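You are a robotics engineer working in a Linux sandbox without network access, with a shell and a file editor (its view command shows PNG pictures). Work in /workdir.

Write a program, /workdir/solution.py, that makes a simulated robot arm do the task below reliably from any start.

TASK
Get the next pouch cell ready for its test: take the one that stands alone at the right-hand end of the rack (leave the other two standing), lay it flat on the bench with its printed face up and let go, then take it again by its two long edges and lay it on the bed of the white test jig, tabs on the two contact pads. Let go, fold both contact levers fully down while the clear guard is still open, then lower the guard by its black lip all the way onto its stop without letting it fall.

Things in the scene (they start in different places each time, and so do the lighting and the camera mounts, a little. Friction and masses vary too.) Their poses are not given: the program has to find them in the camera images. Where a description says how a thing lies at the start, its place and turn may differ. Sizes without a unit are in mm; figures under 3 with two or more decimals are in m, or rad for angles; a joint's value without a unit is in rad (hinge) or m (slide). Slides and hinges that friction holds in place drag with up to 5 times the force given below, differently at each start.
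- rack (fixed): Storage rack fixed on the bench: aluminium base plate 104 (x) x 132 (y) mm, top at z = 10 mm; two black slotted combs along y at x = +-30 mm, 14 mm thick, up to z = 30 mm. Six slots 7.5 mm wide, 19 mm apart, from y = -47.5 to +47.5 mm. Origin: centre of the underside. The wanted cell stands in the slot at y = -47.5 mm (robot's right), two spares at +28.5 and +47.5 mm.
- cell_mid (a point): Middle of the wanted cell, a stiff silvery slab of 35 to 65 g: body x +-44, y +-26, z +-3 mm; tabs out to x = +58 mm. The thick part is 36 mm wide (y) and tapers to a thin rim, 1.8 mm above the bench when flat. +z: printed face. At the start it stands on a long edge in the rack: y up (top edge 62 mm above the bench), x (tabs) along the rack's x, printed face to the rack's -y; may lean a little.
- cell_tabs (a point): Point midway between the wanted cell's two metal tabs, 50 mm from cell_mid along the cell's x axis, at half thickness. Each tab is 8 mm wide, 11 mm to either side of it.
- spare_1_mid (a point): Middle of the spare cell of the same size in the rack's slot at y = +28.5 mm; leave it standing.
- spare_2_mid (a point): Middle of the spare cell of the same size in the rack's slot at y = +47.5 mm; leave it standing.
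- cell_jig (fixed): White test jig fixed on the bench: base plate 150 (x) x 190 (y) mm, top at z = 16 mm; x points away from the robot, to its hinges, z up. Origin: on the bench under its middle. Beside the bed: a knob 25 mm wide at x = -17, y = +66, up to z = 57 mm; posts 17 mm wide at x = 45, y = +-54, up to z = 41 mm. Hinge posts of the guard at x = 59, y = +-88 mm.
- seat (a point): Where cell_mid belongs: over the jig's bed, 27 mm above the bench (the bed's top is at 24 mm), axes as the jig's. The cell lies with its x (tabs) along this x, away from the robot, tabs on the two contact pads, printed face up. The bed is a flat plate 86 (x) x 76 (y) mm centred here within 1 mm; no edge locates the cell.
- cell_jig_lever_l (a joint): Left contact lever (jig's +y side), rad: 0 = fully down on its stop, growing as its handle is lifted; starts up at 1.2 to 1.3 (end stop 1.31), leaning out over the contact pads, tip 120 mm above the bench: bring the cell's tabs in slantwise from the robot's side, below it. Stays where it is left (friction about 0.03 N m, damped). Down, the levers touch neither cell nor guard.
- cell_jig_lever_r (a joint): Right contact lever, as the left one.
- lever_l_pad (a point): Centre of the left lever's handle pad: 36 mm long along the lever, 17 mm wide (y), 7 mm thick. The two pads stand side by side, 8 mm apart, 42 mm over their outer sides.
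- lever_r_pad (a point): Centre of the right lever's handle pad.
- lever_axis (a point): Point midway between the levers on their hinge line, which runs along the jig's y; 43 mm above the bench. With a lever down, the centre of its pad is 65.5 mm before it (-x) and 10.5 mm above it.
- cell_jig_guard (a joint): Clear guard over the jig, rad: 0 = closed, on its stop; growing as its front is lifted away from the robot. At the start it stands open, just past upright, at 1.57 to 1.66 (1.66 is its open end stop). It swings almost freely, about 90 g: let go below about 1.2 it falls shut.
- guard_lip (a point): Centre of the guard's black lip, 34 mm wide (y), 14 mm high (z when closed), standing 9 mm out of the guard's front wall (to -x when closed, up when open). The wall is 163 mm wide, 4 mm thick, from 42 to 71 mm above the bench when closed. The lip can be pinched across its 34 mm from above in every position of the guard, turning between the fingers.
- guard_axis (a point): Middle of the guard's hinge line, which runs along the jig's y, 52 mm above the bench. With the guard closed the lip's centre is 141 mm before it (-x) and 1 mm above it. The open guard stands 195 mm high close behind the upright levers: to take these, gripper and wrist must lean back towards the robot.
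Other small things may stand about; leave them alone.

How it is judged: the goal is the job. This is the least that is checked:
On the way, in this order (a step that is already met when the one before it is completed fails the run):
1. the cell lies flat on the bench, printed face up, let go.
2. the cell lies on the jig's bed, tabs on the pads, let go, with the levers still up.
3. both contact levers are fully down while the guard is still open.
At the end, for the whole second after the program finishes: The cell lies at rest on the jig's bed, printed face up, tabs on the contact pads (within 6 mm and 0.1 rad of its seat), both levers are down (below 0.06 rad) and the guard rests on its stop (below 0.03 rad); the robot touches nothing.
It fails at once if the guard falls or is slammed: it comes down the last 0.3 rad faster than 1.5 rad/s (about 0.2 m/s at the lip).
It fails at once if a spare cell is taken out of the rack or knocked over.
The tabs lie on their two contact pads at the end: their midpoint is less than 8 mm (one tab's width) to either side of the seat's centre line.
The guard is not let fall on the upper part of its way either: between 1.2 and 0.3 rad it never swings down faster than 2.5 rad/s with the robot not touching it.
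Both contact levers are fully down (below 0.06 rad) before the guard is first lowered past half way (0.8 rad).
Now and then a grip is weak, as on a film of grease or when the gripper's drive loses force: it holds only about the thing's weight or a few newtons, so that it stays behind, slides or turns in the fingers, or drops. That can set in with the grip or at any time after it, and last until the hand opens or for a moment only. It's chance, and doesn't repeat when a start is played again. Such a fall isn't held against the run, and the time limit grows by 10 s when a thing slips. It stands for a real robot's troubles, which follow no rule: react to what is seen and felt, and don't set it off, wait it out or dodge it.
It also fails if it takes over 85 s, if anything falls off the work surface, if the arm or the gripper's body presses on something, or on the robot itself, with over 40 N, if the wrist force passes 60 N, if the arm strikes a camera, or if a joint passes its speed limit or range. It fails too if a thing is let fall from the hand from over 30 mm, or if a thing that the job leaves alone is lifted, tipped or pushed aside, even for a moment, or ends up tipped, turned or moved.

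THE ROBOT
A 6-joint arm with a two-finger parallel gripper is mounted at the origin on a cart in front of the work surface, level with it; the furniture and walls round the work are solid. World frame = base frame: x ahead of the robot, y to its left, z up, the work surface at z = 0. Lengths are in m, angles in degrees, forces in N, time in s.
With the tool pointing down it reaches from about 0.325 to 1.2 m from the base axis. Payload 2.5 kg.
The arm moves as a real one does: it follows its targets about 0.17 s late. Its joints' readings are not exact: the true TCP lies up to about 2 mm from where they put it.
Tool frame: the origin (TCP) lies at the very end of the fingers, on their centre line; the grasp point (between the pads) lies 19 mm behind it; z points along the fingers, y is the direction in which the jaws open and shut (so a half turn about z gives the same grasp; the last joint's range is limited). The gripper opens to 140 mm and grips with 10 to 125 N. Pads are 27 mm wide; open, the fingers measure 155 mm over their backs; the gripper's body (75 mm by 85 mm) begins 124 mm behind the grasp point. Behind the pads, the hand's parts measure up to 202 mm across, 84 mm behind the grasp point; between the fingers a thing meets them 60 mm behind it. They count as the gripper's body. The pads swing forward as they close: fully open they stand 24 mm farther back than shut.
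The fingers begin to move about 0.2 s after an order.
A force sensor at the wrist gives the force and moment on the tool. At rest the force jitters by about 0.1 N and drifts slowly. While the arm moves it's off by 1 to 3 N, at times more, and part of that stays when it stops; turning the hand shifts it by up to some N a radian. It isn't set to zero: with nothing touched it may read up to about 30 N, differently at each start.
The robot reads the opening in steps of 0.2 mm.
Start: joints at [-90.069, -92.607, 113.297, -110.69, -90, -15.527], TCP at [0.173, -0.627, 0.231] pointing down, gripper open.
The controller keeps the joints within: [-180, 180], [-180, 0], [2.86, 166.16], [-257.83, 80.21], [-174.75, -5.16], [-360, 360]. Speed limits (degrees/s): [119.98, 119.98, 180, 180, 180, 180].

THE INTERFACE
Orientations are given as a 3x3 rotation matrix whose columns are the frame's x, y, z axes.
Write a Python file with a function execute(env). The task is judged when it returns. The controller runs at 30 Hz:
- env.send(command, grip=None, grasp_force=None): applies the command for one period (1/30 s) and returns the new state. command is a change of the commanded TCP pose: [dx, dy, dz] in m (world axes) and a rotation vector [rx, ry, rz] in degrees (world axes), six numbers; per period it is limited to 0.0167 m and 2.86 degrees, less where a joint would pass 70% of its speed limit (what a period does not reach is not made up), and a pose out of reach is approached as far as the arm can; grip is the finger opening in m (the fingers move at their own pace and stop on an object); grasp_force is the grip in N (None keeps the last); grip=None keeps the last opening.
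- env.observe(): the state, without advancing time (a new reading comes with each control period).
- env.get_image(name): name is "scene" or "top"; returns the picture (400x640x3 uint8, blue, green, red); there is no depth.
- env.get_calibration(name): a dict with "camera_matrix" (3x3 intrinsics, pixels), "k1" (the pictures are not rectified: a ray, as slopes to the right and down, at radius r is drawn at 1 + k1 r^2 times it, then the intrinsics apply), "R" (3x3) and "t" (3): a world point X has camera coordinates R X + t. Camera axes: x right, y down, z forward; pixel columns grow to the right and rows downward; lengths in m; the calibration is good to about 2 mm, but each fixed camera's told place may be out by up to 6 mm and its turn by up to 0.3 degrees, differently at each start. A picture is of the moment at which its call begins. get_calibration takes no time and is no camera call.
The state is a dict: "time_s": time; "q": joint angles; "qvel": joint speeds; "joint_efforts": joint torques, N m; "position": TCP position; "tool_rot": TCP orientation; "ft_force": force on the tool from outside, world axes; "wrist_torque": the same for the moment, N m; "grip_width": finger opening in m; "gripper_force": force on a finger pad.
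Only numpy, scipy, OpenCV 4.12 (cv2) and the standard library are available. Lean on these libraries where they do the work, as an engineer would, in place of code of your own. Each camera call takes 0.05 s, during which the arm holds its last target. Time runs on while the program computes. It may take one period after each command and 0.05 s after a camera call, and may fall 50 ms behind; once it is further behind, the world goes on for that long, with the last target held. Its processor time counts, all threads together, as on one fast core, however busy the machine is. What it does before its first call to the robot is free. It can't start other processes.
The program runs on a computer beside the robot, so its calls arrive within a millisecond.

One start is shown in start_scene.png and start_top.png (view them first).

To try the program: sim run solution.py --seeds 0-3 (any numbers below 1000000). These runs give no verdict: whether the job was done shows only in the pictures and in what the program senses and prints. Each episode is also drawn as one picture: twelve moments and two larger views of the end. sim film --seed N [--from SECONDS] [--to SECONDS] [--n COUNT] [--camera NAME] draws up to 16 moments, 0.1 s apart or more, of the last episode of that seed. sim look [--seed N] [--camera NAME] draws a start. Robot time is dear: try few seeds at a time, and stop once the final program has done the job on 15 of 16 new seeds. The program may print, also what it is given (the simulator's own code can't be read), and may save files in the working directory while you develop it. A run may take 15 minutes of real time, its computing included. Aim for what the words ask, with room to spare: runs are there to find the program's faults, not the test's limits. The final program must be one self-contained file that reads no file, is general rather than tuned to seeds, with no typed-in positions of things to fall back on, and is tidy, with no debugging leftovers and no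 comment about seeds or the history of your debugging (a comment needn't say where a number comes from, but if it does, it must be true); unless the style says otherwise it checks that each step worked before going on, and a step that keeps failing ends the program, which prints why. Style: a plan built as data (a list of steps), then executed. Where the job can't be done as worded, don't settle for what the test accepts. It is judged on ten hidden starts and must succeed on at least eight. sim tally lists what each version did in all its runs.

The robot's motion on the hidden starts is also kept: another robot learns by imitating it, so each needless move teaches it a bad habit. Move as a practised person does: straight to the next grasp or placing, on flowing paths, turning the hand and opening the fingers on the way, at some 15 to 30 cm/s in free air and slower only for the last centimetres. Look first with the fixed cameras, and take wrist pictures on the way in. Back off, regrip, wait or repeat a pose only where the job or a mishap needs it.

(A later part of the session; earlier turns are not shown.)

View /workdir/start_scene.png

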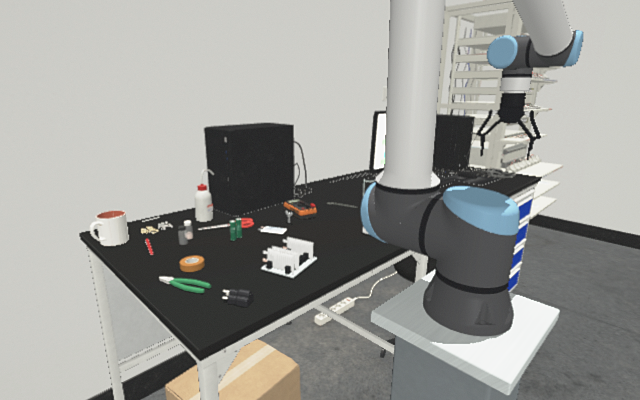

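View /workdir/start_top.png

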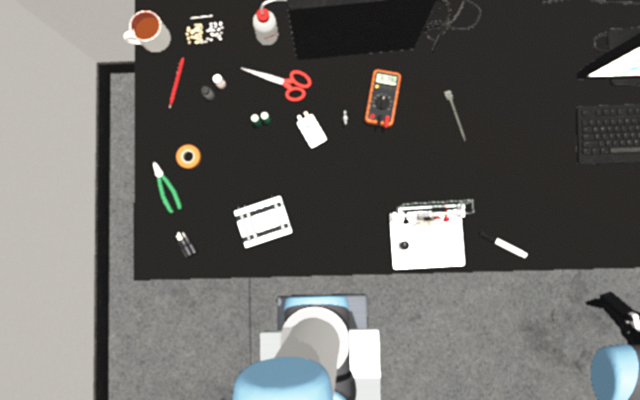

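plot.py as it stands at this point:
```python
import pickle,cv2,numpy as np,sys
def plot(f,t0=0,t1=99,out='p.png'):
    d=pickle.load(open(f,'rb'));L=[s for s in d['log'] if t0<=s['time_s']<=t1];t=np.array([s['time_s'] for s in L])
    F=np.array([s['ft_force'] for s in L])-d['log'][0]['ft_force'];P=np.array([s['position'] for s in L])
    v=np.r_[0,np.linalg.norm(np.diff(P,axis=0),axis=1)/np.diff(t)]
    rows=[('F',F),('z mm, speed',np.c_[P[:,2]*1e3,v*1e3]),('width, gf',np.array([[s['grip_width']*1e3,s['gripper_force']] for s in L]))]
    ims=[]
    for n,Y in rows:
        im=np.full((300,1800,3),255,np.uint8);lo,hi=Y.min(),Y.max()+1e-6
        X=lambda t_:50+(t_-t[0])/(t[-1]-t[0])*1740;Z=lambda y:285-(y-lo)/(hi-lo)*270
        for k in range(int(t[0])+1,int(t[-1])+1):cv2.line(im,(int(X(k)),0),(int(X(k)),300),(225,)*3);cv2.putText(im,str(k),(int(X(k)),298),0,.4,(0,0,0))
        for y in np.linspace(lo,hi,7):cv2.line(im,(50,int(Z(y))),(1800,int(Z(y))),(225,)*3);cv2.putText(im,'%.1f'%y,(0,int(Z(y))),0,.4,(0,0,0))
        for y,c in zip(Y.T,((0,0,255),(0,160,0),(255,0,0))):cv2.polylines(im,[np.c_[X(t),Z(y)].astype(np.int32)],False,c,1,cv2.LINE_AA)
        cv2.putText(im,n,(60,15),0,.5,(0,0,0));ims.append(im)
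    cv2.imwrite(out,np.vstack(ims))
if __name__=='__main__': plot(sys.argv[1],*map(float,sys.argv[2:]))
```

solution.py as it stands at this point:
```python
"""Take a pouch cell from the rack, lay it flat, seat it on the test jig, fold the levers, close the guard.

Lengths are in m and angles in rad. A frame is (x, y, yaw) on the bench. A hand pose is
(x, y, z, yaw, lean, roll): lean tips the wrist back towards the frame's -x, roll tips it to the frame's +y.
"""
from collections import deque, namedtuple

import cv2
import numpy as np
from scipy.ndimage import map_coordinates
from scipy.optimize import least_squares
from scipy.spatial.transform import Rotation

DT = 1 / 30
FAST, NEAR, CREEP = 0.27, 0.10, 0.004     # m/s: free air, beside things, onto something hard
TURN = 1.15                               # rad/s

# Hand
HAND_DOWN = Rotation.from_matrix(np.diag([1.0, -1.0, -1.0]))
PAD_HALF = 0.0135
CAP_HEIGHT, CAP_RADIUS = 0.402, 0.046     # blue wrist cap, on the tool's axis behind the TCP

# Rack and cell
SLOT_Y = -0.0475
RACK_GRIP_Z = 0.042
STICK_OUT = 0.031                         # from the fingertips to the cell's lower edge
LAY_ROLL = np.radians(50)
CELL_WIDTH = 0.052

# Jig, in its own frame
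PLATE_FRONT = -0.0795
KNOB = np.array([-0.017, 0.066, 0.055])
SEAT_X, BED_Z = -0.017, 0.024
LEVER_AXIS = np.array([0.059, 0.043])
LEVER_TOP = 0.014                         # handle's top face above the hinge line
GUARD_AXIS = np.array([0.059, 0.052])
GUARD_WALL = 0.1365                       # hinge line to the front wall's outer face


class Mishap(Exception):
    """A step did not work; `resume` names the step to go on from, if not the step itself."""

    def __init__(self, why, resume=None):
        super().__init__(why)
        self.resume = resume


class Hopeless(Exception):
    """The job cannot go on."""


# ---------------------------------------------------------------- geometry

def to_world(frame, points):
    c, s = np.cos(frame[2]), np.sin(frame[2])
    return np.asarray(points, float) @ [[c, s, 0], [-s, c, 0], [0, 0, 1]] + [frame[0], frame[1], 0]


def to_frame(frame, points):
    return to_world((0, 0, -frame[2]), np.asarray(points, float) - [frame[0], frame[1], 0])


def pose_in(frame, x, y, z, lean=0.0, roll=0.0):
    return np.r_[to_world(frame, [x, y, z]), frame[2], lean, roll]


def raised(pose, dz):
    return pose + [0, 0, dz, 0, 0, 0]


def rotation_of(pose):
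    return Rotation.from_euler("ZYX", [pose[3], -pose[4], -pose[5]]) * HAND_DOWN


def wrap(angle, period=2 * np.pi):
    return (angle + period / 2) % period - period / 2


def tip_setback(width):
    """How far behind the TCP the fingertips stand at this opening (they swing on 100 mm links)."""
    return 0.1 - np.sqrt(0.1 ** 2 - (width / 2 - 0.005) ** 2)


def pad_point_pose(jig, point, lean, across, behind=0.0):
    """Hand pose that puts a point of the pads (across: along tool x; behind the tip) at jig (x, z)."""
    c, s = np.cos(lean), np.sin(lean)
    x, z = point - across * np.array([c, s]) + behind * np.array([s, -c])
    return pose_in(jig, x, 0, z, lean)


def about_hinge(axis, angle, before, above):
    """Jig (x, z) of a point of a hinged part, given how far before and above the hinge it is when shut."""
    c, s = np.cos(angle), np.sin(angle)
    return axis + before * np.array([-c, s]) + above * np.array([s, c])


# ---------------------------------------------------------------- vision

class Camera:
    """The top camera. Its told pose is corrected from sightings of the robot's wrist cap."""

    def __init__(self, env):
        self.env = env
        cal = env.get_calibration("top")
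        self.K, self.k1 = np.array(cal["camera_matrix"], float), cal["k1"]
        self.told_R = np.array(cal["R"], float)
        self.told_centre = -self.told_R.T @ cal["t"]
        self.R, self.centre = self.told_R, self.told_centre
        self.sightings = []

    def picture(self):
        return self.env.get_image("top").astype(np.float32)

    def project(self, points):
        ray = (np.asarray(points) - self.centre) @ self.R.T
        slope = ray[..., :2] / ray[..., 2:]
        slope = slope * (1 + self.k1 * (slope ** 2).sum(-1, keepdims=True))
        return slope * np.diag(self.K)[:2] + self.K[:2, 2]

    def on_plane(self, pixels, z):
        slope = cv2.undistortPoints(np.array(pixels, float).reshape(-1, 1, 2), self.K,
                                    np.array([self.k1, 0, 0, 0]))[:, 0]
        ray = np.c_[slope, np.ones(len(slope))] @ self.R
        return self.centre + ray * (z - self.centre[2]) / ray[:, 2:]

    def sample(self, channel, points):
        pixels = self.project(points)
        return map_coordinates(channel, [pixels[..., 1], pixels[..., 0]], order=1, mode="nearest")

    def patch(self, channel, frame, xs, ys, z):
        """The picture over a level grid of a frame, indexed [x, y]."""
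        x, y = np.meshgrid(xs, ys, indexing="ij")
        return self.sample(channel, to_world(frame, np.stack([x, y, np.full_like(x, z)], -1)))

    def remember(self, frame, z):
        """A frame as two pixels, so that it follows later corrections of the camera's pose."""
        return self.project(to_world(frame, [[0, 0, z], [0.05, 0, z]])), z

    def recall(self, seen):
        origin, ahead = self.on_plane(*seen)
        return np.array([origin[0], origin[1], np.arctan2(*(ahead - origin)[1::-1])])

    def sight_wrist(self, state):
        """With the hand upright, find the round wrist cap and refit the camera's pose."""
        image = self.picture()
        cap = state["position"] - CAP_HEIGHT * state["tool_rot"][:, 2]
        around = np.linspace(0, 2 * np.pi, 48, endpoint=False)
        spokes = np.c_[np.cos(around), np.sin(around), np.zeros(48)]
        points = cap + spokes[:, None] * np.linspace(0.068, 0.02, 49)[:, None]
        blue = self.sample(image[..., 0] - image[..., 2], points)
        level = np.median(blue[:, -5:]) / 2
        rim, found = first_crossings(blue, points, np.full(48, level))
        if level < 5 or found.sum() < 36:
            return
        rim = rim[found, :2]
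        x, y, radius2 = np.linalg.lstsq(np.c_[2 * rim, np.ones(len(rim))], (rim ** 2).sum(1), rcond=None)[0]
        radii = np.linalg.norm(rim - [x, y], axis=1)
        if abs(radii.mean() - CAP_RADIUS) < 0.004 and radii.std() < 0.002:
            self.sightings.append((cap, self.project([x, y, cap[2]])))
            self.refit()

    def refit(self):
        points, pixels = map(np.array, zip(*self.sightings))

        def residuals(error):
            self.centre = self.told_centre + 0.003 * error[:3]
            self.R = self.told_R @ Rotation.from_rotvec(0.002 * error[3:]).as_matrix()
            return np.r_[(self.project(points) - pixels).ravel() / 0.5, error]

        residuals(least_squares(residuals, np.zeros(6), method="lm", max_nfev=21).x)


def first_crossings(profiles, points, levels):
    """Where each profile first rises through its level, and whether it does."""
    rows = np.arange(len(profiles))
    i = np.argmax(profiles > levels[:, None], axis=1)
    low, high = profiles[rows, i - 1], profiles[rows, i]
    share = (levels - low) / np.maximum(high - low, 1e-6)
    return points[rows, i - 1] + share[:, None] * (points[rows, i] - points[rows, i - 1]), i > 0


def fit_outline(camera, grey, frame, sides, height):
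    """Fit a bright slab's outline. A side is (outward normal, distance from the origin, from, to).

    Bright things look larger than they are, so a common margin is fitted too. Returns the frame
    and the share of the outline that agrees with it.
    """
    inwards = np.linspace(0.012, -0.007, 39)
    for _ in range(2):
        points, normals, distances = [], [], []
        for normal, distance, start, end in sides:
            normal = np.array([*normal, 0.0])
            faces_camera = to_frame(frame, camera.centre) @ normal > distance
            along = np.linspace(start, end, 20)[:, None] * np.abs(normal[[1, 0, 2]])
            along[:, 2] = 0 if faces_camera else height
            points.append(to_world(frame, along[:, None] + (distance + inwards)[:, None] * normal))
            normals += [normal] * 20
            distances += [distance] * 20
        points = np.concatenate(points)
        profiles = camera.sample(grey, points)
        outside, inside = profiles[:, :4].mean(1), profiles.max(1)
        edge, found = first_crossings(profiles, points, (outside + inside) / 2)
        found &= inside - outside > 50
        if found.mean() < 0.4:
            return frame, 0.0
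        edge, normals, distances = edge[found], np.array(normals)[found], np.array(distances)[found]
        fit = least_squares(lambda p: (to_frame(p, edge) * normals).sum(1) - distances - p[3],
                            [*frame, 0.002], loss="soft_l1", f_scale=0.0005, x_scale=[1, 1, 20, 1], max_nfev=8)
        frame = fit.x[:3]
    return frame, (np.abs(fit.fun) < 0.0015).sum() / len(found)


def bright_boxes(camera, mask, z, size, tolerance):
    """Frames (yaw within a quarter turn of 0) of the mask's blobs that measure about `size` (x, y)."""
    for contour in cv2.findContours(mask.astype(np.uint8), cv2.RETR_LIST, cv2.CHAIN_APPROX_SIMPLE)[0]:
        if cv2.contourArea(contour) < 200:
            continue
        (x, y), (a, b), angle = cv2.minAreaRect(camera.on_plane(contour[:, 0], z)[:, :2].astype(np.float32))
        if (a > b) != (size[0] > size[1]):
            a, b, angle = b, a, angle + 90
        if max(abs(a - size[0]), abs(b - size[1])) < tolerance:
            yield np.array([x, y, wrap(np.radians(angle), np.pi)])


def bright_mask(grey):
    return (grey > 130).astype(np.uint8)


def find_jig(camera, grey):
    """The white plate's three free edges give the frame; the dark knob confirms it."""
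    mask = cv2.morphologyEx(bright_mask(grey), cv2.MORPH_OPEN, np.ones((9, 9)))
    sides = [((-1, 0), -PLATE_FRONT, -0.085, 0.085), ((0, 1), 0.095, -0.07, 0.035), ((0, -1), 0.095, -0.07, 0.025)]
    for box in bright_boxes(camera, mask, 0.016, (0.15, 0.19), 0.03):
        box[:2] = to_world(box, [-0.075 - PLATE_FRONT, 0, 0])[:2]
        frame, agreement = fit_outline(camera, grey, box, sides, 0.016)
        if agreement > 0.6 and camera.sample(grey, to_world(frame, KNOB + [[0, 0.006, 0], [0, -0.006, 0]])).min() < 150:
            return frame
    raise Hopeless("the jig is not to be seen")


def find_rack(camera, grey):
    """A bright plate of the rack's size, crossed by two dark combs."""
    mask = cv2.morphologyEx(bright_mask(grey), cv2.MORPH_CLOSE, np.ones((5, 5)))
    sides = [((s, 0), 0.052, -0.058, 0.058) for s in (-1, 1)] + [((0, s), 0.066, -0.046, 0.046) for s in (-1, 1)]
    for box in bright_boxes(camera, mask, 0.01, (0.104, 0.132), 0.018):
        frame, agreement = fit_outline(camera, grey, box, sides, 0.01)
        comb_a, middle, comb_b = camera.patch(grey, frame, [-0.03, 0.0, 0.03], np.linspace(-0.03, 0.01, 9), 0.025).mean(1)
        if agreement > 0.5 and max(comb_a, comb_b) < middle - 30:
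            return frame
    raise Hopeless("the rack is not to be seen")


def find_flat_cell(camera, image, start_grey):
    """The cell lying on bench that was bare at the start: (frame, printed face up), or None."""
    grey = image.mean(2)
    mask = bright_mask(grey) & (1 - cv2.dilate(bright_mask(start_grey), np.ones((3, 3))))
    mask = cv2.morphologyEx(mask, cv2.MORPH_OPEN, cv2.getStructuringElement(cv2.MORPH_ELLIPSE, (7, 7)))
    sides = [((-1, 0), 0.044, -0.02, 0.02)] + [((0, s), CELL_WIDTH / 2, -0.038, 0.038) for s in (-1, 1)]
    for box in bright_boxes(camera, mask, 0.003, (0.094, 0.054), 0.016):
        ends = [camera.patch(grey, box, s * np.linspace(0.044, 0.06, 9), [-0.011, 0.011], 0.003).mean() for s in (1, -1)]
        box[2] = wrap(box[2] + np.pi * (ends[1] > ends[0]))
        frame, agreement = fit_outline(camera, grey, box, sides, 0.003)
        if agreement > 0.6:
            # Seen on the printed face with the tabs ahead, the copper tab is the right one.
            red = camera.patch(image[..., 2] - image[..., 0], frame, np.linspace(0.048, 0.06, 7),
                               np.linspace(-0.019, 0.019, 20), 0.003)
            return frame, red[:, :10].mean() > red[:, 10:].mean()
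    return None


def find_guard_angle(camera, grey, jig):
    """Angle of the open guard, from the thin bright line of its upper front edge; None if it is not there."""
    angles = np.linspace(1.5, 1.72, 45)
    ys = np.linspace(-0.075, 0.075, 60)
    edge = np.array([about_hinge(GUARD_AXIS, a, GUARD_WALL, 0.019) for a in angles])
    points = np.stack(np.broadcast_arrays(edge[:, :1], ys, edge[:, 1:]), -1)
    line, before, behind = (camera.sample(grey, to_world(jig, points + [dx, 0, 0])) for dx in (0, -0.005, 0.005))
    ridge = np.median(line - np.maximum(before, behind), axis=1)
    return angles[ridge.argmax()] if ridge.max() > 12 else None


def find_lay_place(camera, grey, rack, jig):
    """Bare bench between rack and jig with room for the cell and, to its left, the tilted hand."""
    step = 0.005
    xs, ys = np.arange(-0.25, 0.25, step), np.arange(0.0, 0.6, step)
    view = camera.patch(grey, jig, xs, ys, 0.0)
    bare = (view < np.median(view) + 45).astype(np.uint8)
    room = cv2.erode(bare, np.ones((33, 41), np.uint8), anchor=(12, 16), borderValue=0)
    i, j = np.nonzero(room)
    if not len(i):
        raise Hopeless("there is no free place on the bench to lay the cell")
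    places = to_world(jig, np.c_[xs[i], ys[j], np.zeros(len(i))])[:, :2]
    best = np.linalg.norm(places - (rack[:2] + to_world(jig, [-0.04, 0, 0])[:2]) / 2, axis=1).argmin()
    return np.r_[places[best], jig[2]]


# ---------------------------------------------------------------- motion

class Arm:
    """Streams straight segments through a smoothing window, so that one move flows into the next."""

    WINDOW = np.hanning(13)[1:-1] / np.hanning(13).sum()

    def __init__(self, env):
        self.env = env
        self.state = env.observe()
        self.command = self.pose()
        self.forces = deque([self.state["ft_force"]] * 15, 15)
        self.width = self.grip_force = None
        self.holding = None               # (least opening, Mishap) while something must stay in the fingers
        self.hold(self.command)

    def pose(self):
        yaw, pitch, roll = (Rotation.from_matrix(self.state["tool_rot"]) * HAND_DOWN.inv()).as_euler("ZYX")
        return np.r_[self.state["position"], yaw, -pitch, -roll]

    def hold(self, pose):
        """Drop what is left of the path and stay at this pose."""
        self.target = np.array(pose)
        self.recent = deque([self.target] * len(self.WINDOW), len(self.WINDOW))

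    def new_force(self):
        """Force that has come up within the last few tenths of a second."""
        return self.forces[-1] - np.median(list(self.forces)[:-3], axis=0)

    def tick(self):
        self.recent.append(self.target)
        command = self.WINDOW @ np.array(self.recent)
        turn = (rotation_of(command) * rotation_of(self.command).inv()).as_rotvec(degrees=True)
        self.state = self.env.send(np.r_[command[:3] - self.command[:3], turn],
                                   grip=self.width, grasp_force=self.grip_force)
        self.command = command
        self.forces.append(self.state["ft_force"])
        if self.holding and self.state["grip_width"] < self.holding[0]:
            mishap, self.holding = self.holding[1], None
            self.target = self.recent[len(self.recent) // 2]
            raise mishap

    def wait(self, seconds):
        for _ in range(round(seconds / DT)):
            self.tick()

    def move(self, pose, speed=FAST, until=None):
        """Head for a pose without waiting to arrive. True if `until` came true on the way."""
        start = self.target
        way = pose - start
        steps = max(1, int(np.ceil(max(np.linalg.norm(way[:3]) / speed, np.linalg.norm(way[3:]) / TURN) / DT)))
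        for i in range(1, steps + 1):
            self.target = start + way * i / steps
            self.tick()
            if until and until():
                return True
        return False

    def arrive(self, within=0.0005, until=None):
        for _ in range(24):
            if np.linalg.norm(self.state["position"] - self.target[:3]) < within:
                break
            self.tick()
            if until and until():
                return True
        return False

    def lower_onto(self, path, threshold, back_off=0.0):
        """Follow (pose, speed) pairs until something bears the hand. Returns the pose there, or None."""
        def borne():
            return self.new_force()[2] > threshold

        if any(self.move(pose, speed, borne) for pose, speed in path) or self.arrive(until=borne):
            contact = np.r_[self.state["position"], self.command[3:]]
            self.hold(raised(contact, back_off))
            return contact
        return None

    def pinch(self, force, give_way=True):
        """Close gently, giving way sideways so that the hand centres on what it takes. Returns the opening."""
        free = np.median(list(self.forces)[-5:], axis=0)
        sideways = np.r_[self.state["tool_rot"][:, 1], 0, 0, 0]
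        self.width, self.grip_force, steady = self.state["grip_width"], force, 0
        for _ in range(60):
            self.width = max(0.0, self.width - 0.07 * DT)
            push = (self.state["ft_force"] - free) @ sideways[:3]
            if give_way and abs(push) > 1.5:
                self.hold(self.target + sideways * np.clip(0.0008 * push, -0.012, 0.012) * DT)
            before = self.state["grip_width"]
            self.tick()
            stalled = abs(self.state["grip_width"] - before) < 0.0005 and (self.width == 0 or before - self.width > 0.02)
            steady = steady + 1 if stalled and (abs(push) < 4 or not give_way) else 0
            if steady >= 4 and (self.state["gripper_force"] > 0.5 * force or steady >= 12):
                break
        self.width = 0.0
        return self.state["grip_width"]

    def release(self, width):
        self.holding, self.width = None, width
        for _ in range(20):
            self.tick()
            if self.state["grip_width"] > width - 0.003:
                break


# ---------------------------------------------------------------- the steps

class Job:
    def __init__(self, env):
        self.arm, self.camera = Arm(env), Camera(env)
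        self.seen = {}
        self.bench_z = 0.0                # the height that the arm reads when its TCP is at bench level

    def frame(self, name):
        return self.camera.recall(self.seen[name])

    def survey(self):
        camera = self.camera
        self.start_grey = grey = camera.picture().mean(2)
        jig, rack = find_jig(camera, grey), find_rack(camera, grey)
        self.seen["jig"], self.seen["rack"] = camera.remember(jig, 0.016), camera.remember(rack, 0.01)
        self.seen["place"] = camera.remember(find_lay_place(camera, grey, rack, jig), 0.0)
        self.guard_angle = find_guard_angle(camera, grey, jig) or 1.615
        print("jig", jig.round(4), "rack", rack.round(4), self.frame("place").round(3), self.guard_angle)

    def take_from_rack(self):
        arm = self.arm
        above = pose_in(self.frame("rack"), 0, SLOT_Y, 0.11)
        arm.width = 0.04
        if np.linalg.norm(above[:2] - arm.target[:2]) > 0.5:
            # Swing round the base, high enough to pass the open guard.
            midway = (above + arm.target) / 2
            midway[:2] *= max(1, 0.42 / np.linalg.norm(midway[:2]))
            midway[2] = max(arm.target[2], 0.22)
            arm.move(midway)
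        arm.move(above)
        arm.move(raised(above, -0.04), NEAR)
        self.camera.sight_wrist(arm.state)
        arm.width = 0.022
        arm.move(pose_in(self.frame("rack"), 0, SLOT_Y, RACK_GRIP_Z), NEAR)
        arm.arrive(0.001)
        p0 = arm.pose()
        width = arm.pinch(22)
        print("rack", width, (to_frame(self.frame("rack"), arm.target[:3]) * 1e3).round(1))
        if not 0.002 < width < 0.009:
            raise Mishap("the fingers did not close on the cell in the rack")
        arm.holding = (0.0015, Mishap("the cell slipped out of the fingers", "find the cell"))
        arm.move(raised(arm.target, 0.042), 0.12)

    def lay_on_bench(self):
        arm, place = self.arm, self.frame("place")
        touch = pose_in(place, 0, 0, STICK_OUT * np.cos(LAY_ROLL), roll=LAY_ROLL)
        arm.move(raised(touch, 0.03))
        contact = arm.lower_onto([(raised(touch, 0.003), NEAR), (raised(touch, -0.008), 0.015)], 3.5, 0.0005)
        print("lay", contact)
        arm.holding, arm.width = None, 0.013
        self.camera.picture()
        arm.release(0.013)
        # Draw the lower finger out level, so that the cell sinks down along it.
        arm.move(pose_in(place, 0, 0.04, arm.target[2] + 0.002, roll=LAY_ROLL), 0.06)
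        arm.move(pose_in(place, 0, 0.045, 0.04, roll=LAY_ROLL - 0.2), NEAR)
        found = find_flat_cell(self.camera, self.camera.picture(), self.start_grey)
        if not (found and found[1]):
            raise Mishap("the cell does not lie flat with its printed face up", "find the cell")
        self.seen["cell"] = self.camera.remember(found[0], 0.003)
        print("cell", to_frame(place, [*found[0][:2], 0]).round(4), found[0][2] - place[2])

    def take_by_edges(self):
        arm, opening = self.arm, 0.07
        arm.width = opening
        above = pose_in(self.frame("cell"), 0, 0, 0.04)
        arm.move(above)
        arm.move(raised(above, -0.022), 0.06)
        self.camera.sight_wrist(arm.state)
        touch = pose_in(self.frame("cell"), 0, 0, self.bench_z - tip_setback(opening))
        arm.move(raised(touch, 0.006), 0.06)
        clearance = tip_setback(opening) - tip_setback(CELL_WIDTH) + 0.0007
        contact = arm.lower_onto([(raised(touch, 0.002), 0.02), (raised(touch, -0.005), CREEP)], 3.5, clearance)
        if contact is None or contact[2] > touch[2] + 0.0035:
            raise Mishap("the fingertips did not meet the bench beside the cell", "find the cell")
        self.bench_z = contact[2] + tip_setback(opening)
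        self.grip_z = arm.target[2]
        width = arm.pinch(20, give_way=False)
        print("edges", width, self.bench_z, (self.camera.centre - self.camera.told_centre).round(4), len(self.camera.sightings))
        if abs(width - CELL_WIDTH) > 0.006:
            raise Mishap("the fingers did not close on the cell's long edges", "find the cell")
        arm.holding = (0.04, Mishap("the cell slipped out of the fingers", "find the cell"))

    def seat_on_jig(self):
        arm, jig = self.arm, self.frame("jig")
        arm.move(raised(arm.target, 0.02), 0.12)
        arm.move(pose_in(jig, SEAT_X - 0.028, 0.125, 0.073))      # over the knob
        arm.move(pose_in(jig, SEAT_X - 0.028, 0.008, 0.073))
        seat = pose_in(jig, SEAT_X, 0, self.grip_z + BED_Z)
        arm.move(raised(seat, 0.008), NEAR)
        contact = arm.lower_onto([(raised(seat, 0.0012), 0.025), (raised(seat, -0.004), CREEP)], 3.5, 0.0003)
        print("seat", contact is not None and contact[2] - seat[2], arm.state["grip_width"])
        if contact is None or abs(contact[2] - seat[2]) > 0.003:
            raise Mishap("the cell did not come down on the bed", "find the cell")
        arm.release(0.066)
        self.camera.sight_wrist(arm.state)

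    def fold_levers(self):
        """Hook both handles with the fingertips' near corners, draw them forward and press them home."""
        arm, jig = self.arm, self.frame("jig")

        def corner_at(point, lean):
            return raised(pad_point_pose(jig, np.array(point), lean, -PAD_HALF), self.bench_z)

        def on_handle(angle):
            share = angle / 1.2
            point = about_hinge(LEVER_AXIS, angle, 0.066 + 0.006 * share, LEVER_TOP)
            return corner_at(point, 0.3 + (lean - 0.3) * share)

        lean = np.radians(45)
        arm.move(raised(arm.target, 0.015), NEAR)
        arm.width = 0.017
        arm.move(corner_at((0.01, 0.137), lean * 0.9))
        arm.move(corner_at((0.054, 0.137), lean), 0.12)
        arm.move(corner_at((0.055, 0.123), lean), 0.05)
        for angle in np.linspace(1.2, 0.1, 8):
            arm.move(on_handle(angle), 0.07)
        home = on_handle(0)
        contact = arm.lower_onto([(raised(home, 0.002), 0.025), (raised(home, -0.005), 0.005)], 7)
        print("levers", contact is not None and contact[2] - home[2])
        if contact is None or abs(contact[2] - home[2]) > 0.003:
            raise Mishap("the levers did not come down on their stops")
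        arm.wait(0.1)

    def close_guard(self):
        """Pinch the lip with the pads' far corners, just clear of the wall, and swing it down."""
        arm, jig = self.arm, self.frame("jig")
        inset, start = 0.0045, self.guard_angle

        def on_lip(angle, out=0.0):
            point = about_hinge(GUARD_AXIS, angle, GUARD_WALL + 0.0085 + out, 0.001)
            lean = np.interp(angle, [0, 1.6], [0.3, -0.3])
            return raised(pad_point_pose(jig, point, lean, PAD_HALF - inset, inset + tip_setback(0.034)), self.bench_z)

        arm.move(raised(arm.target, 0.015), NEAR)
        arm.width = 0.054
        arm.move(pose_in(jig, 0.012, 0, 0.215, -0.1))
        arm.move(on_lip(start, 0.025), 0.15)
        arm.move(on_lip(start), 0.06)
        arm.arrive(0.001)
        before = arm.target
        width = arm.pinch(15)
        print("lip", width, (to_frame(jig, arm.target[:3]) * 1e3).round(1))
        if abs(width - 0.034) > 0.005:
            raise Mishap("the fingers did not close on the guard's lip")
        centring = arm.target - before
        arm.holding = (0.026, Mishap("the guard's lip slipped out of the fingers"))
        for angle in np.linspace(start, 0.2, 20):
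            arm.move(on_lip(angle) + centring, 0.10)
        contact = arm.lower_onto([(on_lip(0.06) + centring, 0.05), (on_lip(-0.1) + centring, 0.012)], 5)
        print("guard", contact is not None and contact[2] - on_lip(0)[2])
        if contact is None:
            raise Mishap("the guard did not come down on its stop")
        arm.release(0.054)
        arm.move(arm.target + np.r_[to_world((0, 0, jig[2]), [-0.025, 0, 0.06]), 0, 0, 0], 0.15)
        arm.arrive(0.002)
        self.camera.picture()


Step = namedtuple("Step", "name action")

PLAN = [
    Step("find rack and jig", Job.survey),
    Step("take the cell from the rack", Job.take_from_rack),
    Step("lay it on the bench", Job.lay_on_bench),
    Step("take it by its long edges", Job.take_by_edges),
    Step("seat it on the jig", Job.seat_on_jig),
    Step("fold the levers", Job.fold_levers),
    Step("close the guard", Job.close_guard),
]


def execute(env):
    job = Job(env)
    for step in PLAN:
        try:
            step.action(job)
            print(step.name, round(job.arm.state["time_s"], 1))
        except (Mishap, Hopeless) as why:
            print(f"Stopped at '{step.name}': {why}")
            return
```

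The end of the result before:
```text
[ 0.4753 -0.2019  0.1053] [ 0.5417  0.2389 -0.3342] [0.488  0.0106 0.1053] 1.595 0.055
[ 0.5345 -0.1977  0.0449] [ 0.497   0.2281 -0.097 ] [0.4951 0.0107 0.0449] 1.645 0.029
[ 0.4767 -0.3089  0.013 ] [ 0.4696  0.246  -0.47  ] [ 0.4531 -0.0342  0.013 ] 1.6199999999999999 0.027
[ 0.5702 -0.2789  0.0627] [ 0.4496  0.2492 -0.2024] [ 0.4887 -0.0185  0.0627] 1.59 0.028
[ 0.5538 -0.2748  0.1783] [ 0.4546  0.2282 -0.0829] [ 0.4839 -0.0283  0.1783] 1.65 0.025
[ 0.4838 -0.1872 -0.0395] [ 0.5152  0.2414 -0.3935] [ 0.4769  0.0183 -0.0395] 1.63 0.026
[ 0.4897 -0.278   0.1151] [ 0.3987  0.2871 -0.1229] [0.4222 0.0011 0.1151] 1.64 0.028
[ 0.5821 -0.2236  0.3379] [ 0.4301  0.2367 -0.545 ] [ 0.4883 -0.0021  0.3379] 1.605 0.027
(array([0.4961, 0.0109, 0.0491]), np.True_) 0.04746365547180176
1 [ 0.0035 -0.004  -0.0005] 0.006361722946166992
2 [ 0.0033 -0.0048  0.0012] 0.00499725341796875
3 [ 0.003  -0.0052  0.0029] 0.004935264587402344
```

```bash
cd /workdir; cat > dev.sh <<'E'
cat solution.py wrap.py > dev.py; sim run dev.py --seeds $1
E
sh dev.sh 1; python3 plot.py d/r49252.pkl
```

View /workdir/p.png

```text
seed 1: ran (27.45 s)
  peaks (forces smoothed over 0.04 s; joint_speed as a share of its limit): {'wrist_N': 21.02, 'joint_speed': 0.45}
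  printed:
    jig [ 0.5345 -0.1977  0.0449] rack [ 0.497   0.2281 -0.097 ] [0.495 0.011 0.045] 1.645
    find rack and jig 0.0
    rack 0.00458 [ -0.  -47.7  42. ]
    take the cell from the rack 5.5
    lay [0.50107899 0.00422218 0.01965188 0.04445031 0.         0.87266463]
    cell [-0.0037  0.0017  0.    ] -0.0011975122373333938
    lay it on the bench 8.4
    edges 0.049693 -0.000457569722887817 [ 0.0036 -0.0046  0.0007] 2
    take it by its long edges 11.6
    seat 0.0008074004481297588 0.049693
    seat it on the jig 14.2
    levers -0.00040224335496132774
    fold the levers 18.3
    lip 0.032747 [ 60.6   1.  193.7]
    guard 0.002815238064805714
    close the guard 26.1
    rec 49252
seed 1 drawn, picture: /workdir/pics/film_12_1.png
1 run
```

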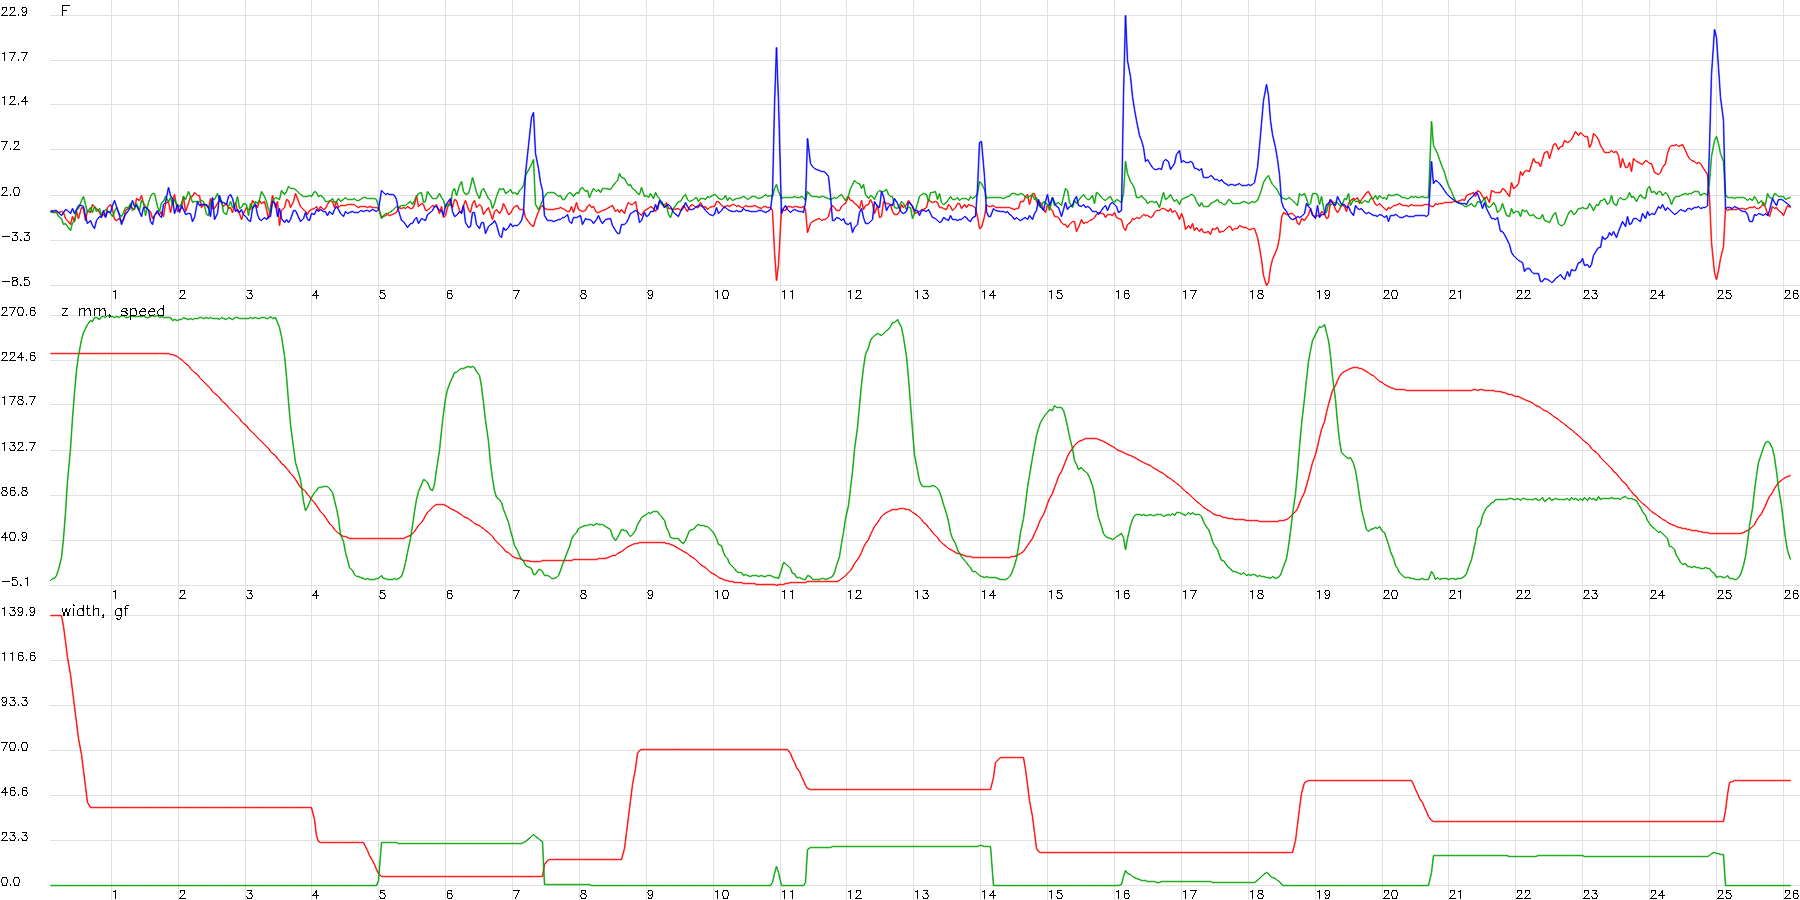

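View /workdir/pics/film_12_1.png

```bash
cd /workdir; sim film --seed 1 --from 15.8 --to 16.4 --n 4 --camera scene; sim film --seed 1 --from 15.8 --to 16.4 --n 1 --camera side;  python3 - <<'E'
import pickle,cv2,numpy as np,solution as S
np.set_printoptions(precision=1,suppress=True,linewidth=200)
d=pickle.load(open('d/r49252.pkl','rb'));j=[.5345+.004,-.1977-.007,.0449]
for s in d['log']:
    if 15.7<s['time_s']<16.8: print(round(s['time_s'],2),S.to_frame(j,s['position']-.0135*s['tool_rot'][:,0])*1e3,s['ft_force'],s['wrist_torque'],s['grip_width'])
f=cv2.imread('pics/film_12_1.png')
cv2.imwrite('b.png',np.hstack([cv2.resize(f[825:925,325:425],None,fx=9,fy=9,interpolation=cv2.INTER_CUBIC),cv2.resize(d['im'][-1][2][140:240,340:440],None,fx=9,fy=9,interpolation=cv2.INTER_CUBIC)]))
E
```

View /workdir/b.png

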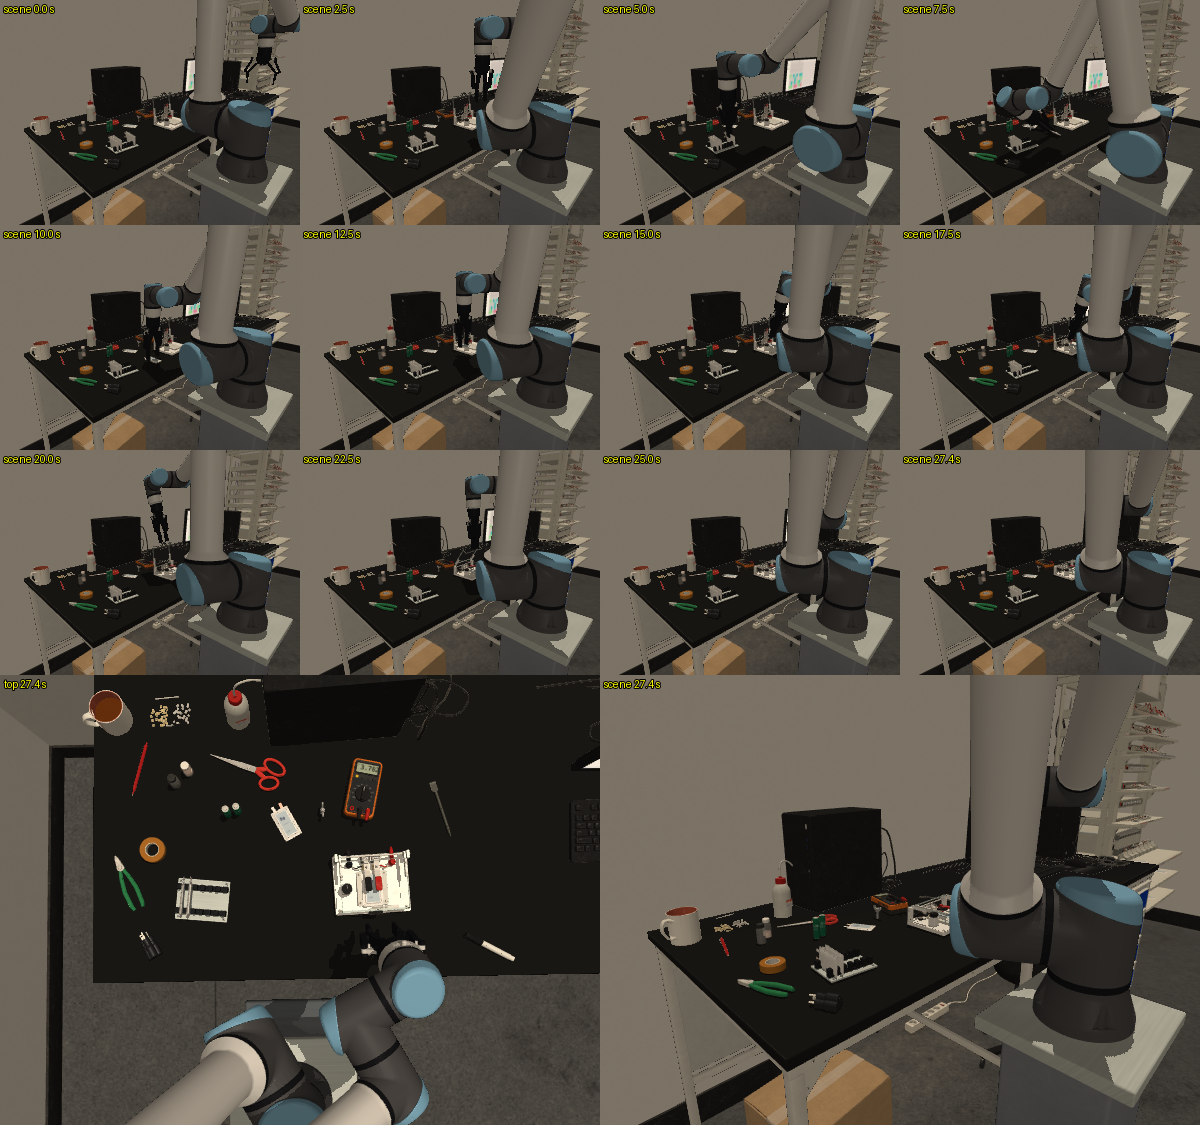

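```text
picture: /workdir/pics/part_0_1.png
15.73 [ 48.2  -2.3 134.9] [ 0.8 -4.9 -3.2] [-0.   1.6 -0.1] 0.016946
15.77 [ 50.2  -2.3 134.2] [ 1.  -4.9 -3.6] [-0.   1.7 -0.1] 0.016946
15.8 [ 51.8  -2.2 133.2] [ 1.  -5.5 -3.2] [-0.   1.7 -0.1] 0.016946
15.83 [ 53.   -2.2 132.1] [ 0.9 -5.7 -2.8] [-0.   1.7 -0.1] 0.016946
15.87 [ 53.9  -2.1 130.9] [ 0.4 -5.8 -2.5] [-0.   1.7 -0.1] 0.016946
15.9 [ 54.5  -2.2 129.6] [ 0.8 -5.5 -3.2] [-0.   1.7 -0.1] 0.016946
15.93 [ 54.8  -2.1 128.2] [ 0.9 -5.3 -2.3] [-0.   1.7 -0.1] 0.016946
15.97 [ 54.9  -2.2 126.9] [ 0.7 -5.8 -2.2] [-0.   1.7 -0.1] 0.016946
16.0 [ 54.8  -2.2 125.4] [ 1.1 -6.  -2.5] [-0.   1.7 -0.1] 0.016946
16.03 [ 54.4  -2.1 124. ] [ 0.5 -5.6 -2.7] [-0.   1.7 -0.1] 0.016946
16.07 [ 53.8  -2.1 122.6] [ 0.4 -5.8 -3.4] [-0.   1.7 -0.1] 0.016946
16.1 [ 52.9  -2.1 121.3] [ 0.2 -6.  -3.1] [-0.   1.6 -0.1] 0.016946
16.13 [ 52.   -2.1 120.2] [-0.7 -4.9 10.2] [ 0.1 -1.3  0.1] 0.016946
16.17 [ 51.2  -2.4 119.7] [-1.  -1.2 19.6] [ 1.  -3.2  0.8] 0.016946
16.2 [ 50.   -2.5 118.9] [-0.4 -2.6 14.2] [ 0.8 -2.2  0.5] 0.016946
16.23 [ 48.5  -2.6 117.8] [-0.1 -3.5 12.4] [ 0.5 -1.8  0.3] 0.016946
16.27 [ 46.7  -2.7 116.7] [ 0.4 -3.9 10.1] [ 0.3 -1.3  0.1] 0.016946
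16.3 [ 44.9  -2.6 115.5] [ 0.2 -4.4  8.5] [ 0.2 -0.8  0. ] 0.016946
16.33 [ 42.9  -2.6 114.4] [ 0.5 -5.4  7.3] [ 0.1 -0.5 -0.1] 0.016946
16.37 [ 40.9  -2.7 113.3] [ 0.3 -5.5  5.5] [ 0.  -0.2 -0.1] 0.016946
16.4 [ 38.9  -2.6 112.3] [ 0.6 -5.2  4.9] [-0.  -0.  -0.1] 0.016946
16.43 [ 36.9  -2.6 111.3] [ 0.8 -5.6  4.1] [-0.1  0.1 -0.1] 0.016946
16.47 [ 34.9  -2.6 110.2] [ 0.7 -5.7  2.6] [-0.1  0.2 -0.2] 0.016946
16.5 [ 33.   -2.6 109.2] [ 0.7 -6.2  2.8] [-0.1  0.3 -0.2] 0.016946
16.53 [ 31.   -2.5 108.1] [ 0.5 -5.9  2.2] [-0.1  0.4 -0.2] 0.016946
16.57 [ 29.1  -2.6 106.9] [ 0.6 -5.9  1.9] [-0.1  0.4 -0.2] 0.016946
16.6 [ 27.2  -2.5 105.8] [ 1.  -6.   1.6] [-0.1  0.5 -0.2] 0.016946
16.63 [ 25.4  -2.5 104.5] [ 1.3 -5.9  1.6] [-0.1  0.5 -0.2] 0.016946
16.67 [ 23.6  -2.5 103.2] [ 1.3 -6.5  1.7] [-0.1  0.5 -0.2] 0.016946
16.7 [ 21.8  -2.4 101.9] [ 1.5 -5.7  1.5] [-0.1  0.4 -0.2] 0.016946
16.73 [ 20.1  -2.5 100.6] [ 1.5 -4.8  2.5] [-0.   0.2 -0.1] 0.016946
16.77 [18.4 -2.5 99.2] [ 1.3 -5.6  2.8] [-0.   0.3 -0.1] 0.016946
refused: cameras: scene, top
```

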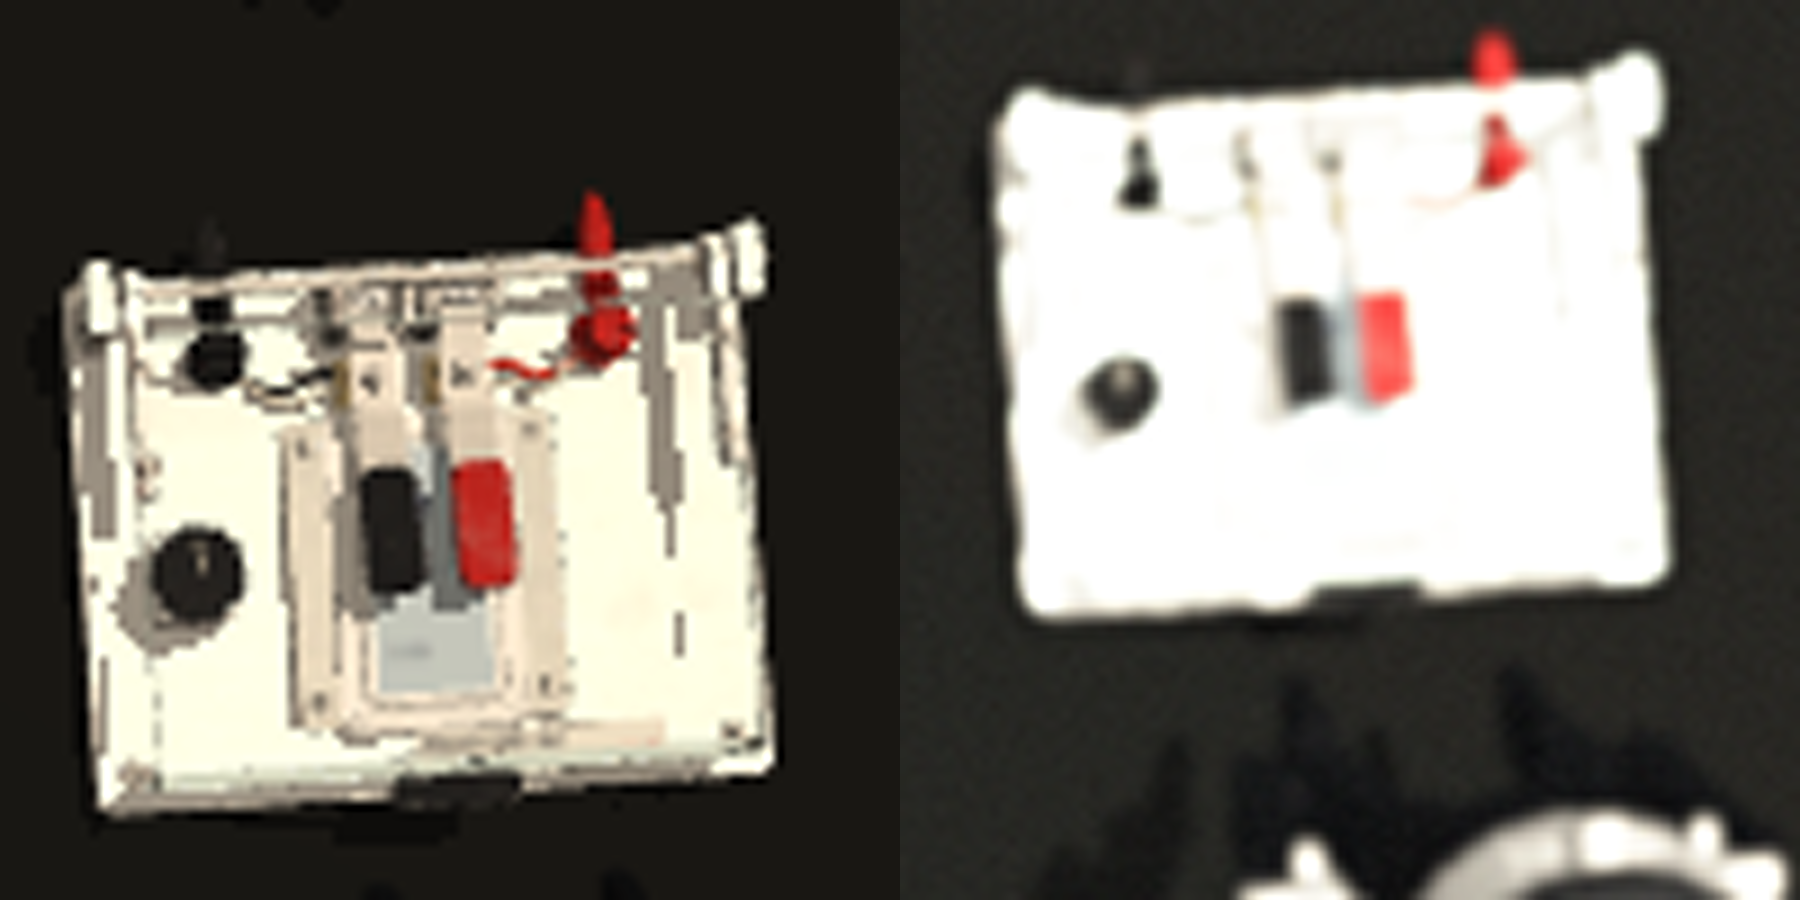

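```bash
cd /workdir; python3 - <<'E'
s=open('solution.py').read()
a=s.index("        def on_handle(angle):");b=s.index("        home = on_handle(0)")
s=s[:a]+'''        def on_handle(angle):
            # While the levers are steeper than the fingers, their tips ride on the fingers' near sides.
            lean = np.interp(angle, [0, 1.33], [0.3, 0.82])
            overlap = np.interp(angle, [0, 0.95, 1.33], [0.016, 0.008, 0.006])
            slope = min(angle, np.pi / 2 - lean)
            tip = about_hinge(LEVER_AXIS, angle, LEVER_LENGTH, LEVER_TOP)
            return corner_at(tip + overlap * np.array([np.cos(slope), -np.sin(slope)]), lean)

        arm.move(raised(arm.target, 0.015), NEAR)
        arm.width = 0.017
        arm.move(corner_at((0.012, 0.138), 0.75))
        arm.move(corner_at((0.054, 0.137), 0.82), 0.12)
        arm.move(on_handle(1.33), 0.04)
        arm.move(on_handle(1.2), 0.04)
        for angle in np.linspace(1.1, 0.1, 8):
            arm.move(on_handle(angle), 0.08)
'''+s[b:]
s=s.replace("LEVER_TOP = 0.014 ","LEVER_LENGTH = 0.0835\nLEVER_TOP = 0.014 ")
open('solution.py','w').write(s)
E
sh dev.sh 2-7
```

```text
seed 2: ran (28.52 s)
  peaks (forces smoothed over 0.04 s; joint_speed as a share of its limit): {'wrist_N': 26.25, 'joint_speed': 0.5}
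  printed:
    jig [ 0.4767 -0.3089  0.013 ] rack [ 0.4696  0.246  -0.4699] [ 0.453 -0.034  0.013] 1.6199999999999999
    find rack and jig 0.0
    rack 0.005496 [ -0.  -50.3  42. ]
    take the cell from the rack 5.9
    lay [ 0.45320456 -0.03422306  0.01913488  0.01297482  0.          0.87266463]
    cell [0.0009 0.0013 0.    ] 0.0001553446471324691
    lay it on the bench 8.8
    edges 0.049693 -0.0004422006488211082 [-0.0019 -0.0027 -0.0001] 1
    take it by its long edges 12.1
    seat 0.0007156124475293721 0.049693
    seat it on the jig 15.0
    levers -0.0002275216932549895
    fold the levers 19.3
    lip 0.032747 [ 57.    3.5 194. ]
    guard 0.0033041103438681274
    close the guard 27.2
    rec 51163
seed 3: ran (28.08 s)
  peaks (forces smoothed over 0.04 s; joint_speed as a share of its limit): {'wrist_N': 29.53, 'joint_speed': 0.48}
  printed:
    jig [ 0.5702 -0.2789  0.0626] rack [ 0.4496  0.2492 -0.2025] [ 0.489 -0.018  0.063] 1.59
    find rack and jig 0.0
    rack 0.005267 [  0.  -45.2  42. ]
    take the cell from the rack 5.8
    lay [ 0.48867146 -0.01842157  0.02156874  0.06258513  0.          0.87266463]
    cell [-0.0081 -0.005   0.    ] -0.0012133124316372063
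    lay it on the bench 8.6
    edges 0.049693 -0.00047272324608850155 [0.0006 0.0011 0.0001] 1
    take it by its long edges 11.8
    seat 0.0006619082520339173 0.049693
    seat it on the jig 14.6
    levers -0.0001666005351580735
    fold the levers 18.9
    lip 0.032747 [ 52.7   4.3 194.1]
    guard 0.0032173821558436483
    close the guard 26.7
    rec 50648
seed 4: ran (27.98 s)
  peaks (forces smoothed over 0.04 s; joint_speed as a share of its limit): {'wrist_N': 28.55, 'joint_speed': 0.46}
  printed:
    jig [ 0.5538 -0.2748  0.1783] rack [ 0.4546  0.2282 -0.083 ] [ 0.484 -0.028  0.178] 1.65
    find rack and jig 0.0
    rack 0.00458 [  0.  -47.5  42. ]
    take the cell from the rack 5.5
    lay [ 0.49022588 -0.03021409  0.02023319  0.1779364   0.          0.87266463]
    cell [-0.0014  0.0001  0.    ] -0.011837199431295048
    lay it on the bench 8.3
    edges 0.049693 -0.000465040649946534 [ 0.004 -0.002  0.002] 2
    take it by its long edges 11.6
    seat 0.0006564835510783039 0.049693
    seat it on the jig 14.3
    levers 8.255135939539554e-05
    fold the levers 18.6
    lip 0.032747 [ 61.3   3.5 193.7]
    guard 0.0019550412722027857
    close the guard 26.6
    rec 53199
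seed 5: ran (27.82 s)
  peaks (forces smoothed over 0.04 s; joint_speed as a share of its limit): {'wrist_N': 22.11, 'joint_speed': 0.47}
  printed:
    jig [ 0.4838 -0.1872 -0.0397] rack [ 0.5152  0.2414 -0.3935] [ 0.477  0.018 -0.04 ] 1.63
    find rack and jig 0.0
    rack 0.00458 [ -0.  -47.5  42. ]
    take the cell from the rack 5.6
    lay [ 0.47690962  0.01825505  0.02020844 -0.03965656  0.          0.87266463]
    cell [-0.0077  0.0005  0.    ] -0.0030800325308313753
    lay it on the bench 8.4
    edges 0.049693 -0.00038778246183479234 [ 0.0014 -0.001   0.0001] 1
    take it by its long edges 11.7
    seat 0.0006813261578221402 0.049693
    seat it on the jig 14.3
    levers -0.0003664470752921256
    fold the levers 18.6
    lip 0.032747 [ 58.4   3.  194. ]
    guard 0.0028130997841923355
    close the guard 26.5
    rec 51750
seed 6: ran (28.15 s)
  peaks (forces smoothed over 0.04 s; joint_speed as a share of its limit): {'wrist_N': 28.17, 'joint_speed': 0.53}
  printed:
    jig [ 0.4897 -0.278   0.115 ] rack [ 0.3987  0.2871 -0.1231] [0.422 0.001 0.115] 1.64
    find rack and jig 0.0
    rack 0.00458 [  0.  -47.5  42. ]
    take the cell from the rack 5.7
    lay [0.42511502 0.00215827 0.02024813 0.11482085 0.         0.87266463]
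    cell [ 0.0046 -0.0017  0.    ] -0.000369276418374892
    lay it on the bench 8.6
    edges 0.049693 -0.0003916625090589973 [0.0014 0.0003 0.0008] 2
    take it by its long edges 11.8
    seat 0.0006333647143142648 0.049693
    seat it on the jig 14.7
    levers -0.00033293903228205635
    fold the levers 19.0
    lip 0.032747 [ 59.9   3.9 193.9]
    guard 0.003939031267301711
    close the guard 26.8
    rec 50488
seed 7: ran (28.32 s)
  peaks (forces smoothed over 0.04 s; joint_speed as a share of its limit): {'wrist_N': 25.53, 'joint_speed': 0.51}
  printed:
    jig [ 0.5821 -0.2236  0.3378] rack [ 0.4301  0.2367 -0.5451] [ 0.488 -0.002  0.338] 1.605
    find rack and jig 0.0
    rack 0.004809 [ -0. -49.  42.]
    take the cell from the rack 5.8
    lay [ 0.49150427 -0.00197294  0.01956474  0.33766213  0.          0.87266463]
    cell [-0.003 -0.001  0.   ] -0.00641018182329256
    lay it on the bench 9.0
    edges 0.049693 -0.0004669131943179673 [ 0.0016 -0.0005  0.001 ] 2
    take it by its long edges 12.2
    seat 0.0006413150390315175 0.049693
    seat it on the jig 14.9
    levers -0.00048096392988707104
    fold the levers 19.3
    lip 0.032747 [ 54.8   3.4 194.1]
    guard 0.004958368197492971
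    close the guard 27.0
    rec 50314
seed 2 drawn, picture: /workdir/pics/film_18_2.png
seed 3 drawn, picture: /workdir/pics/film_18_3.png
seed 4 drawn, picture: /workdir/pics/film_18_4.png
seed 5 drawn, picture: /workdir/pics/film_18_5.png
seed 6 drawn, picture: /workdir/pics/film_18_6.png
seed 7 drawn, picture: /workdir/pics/film_18_7.png
6 run
```

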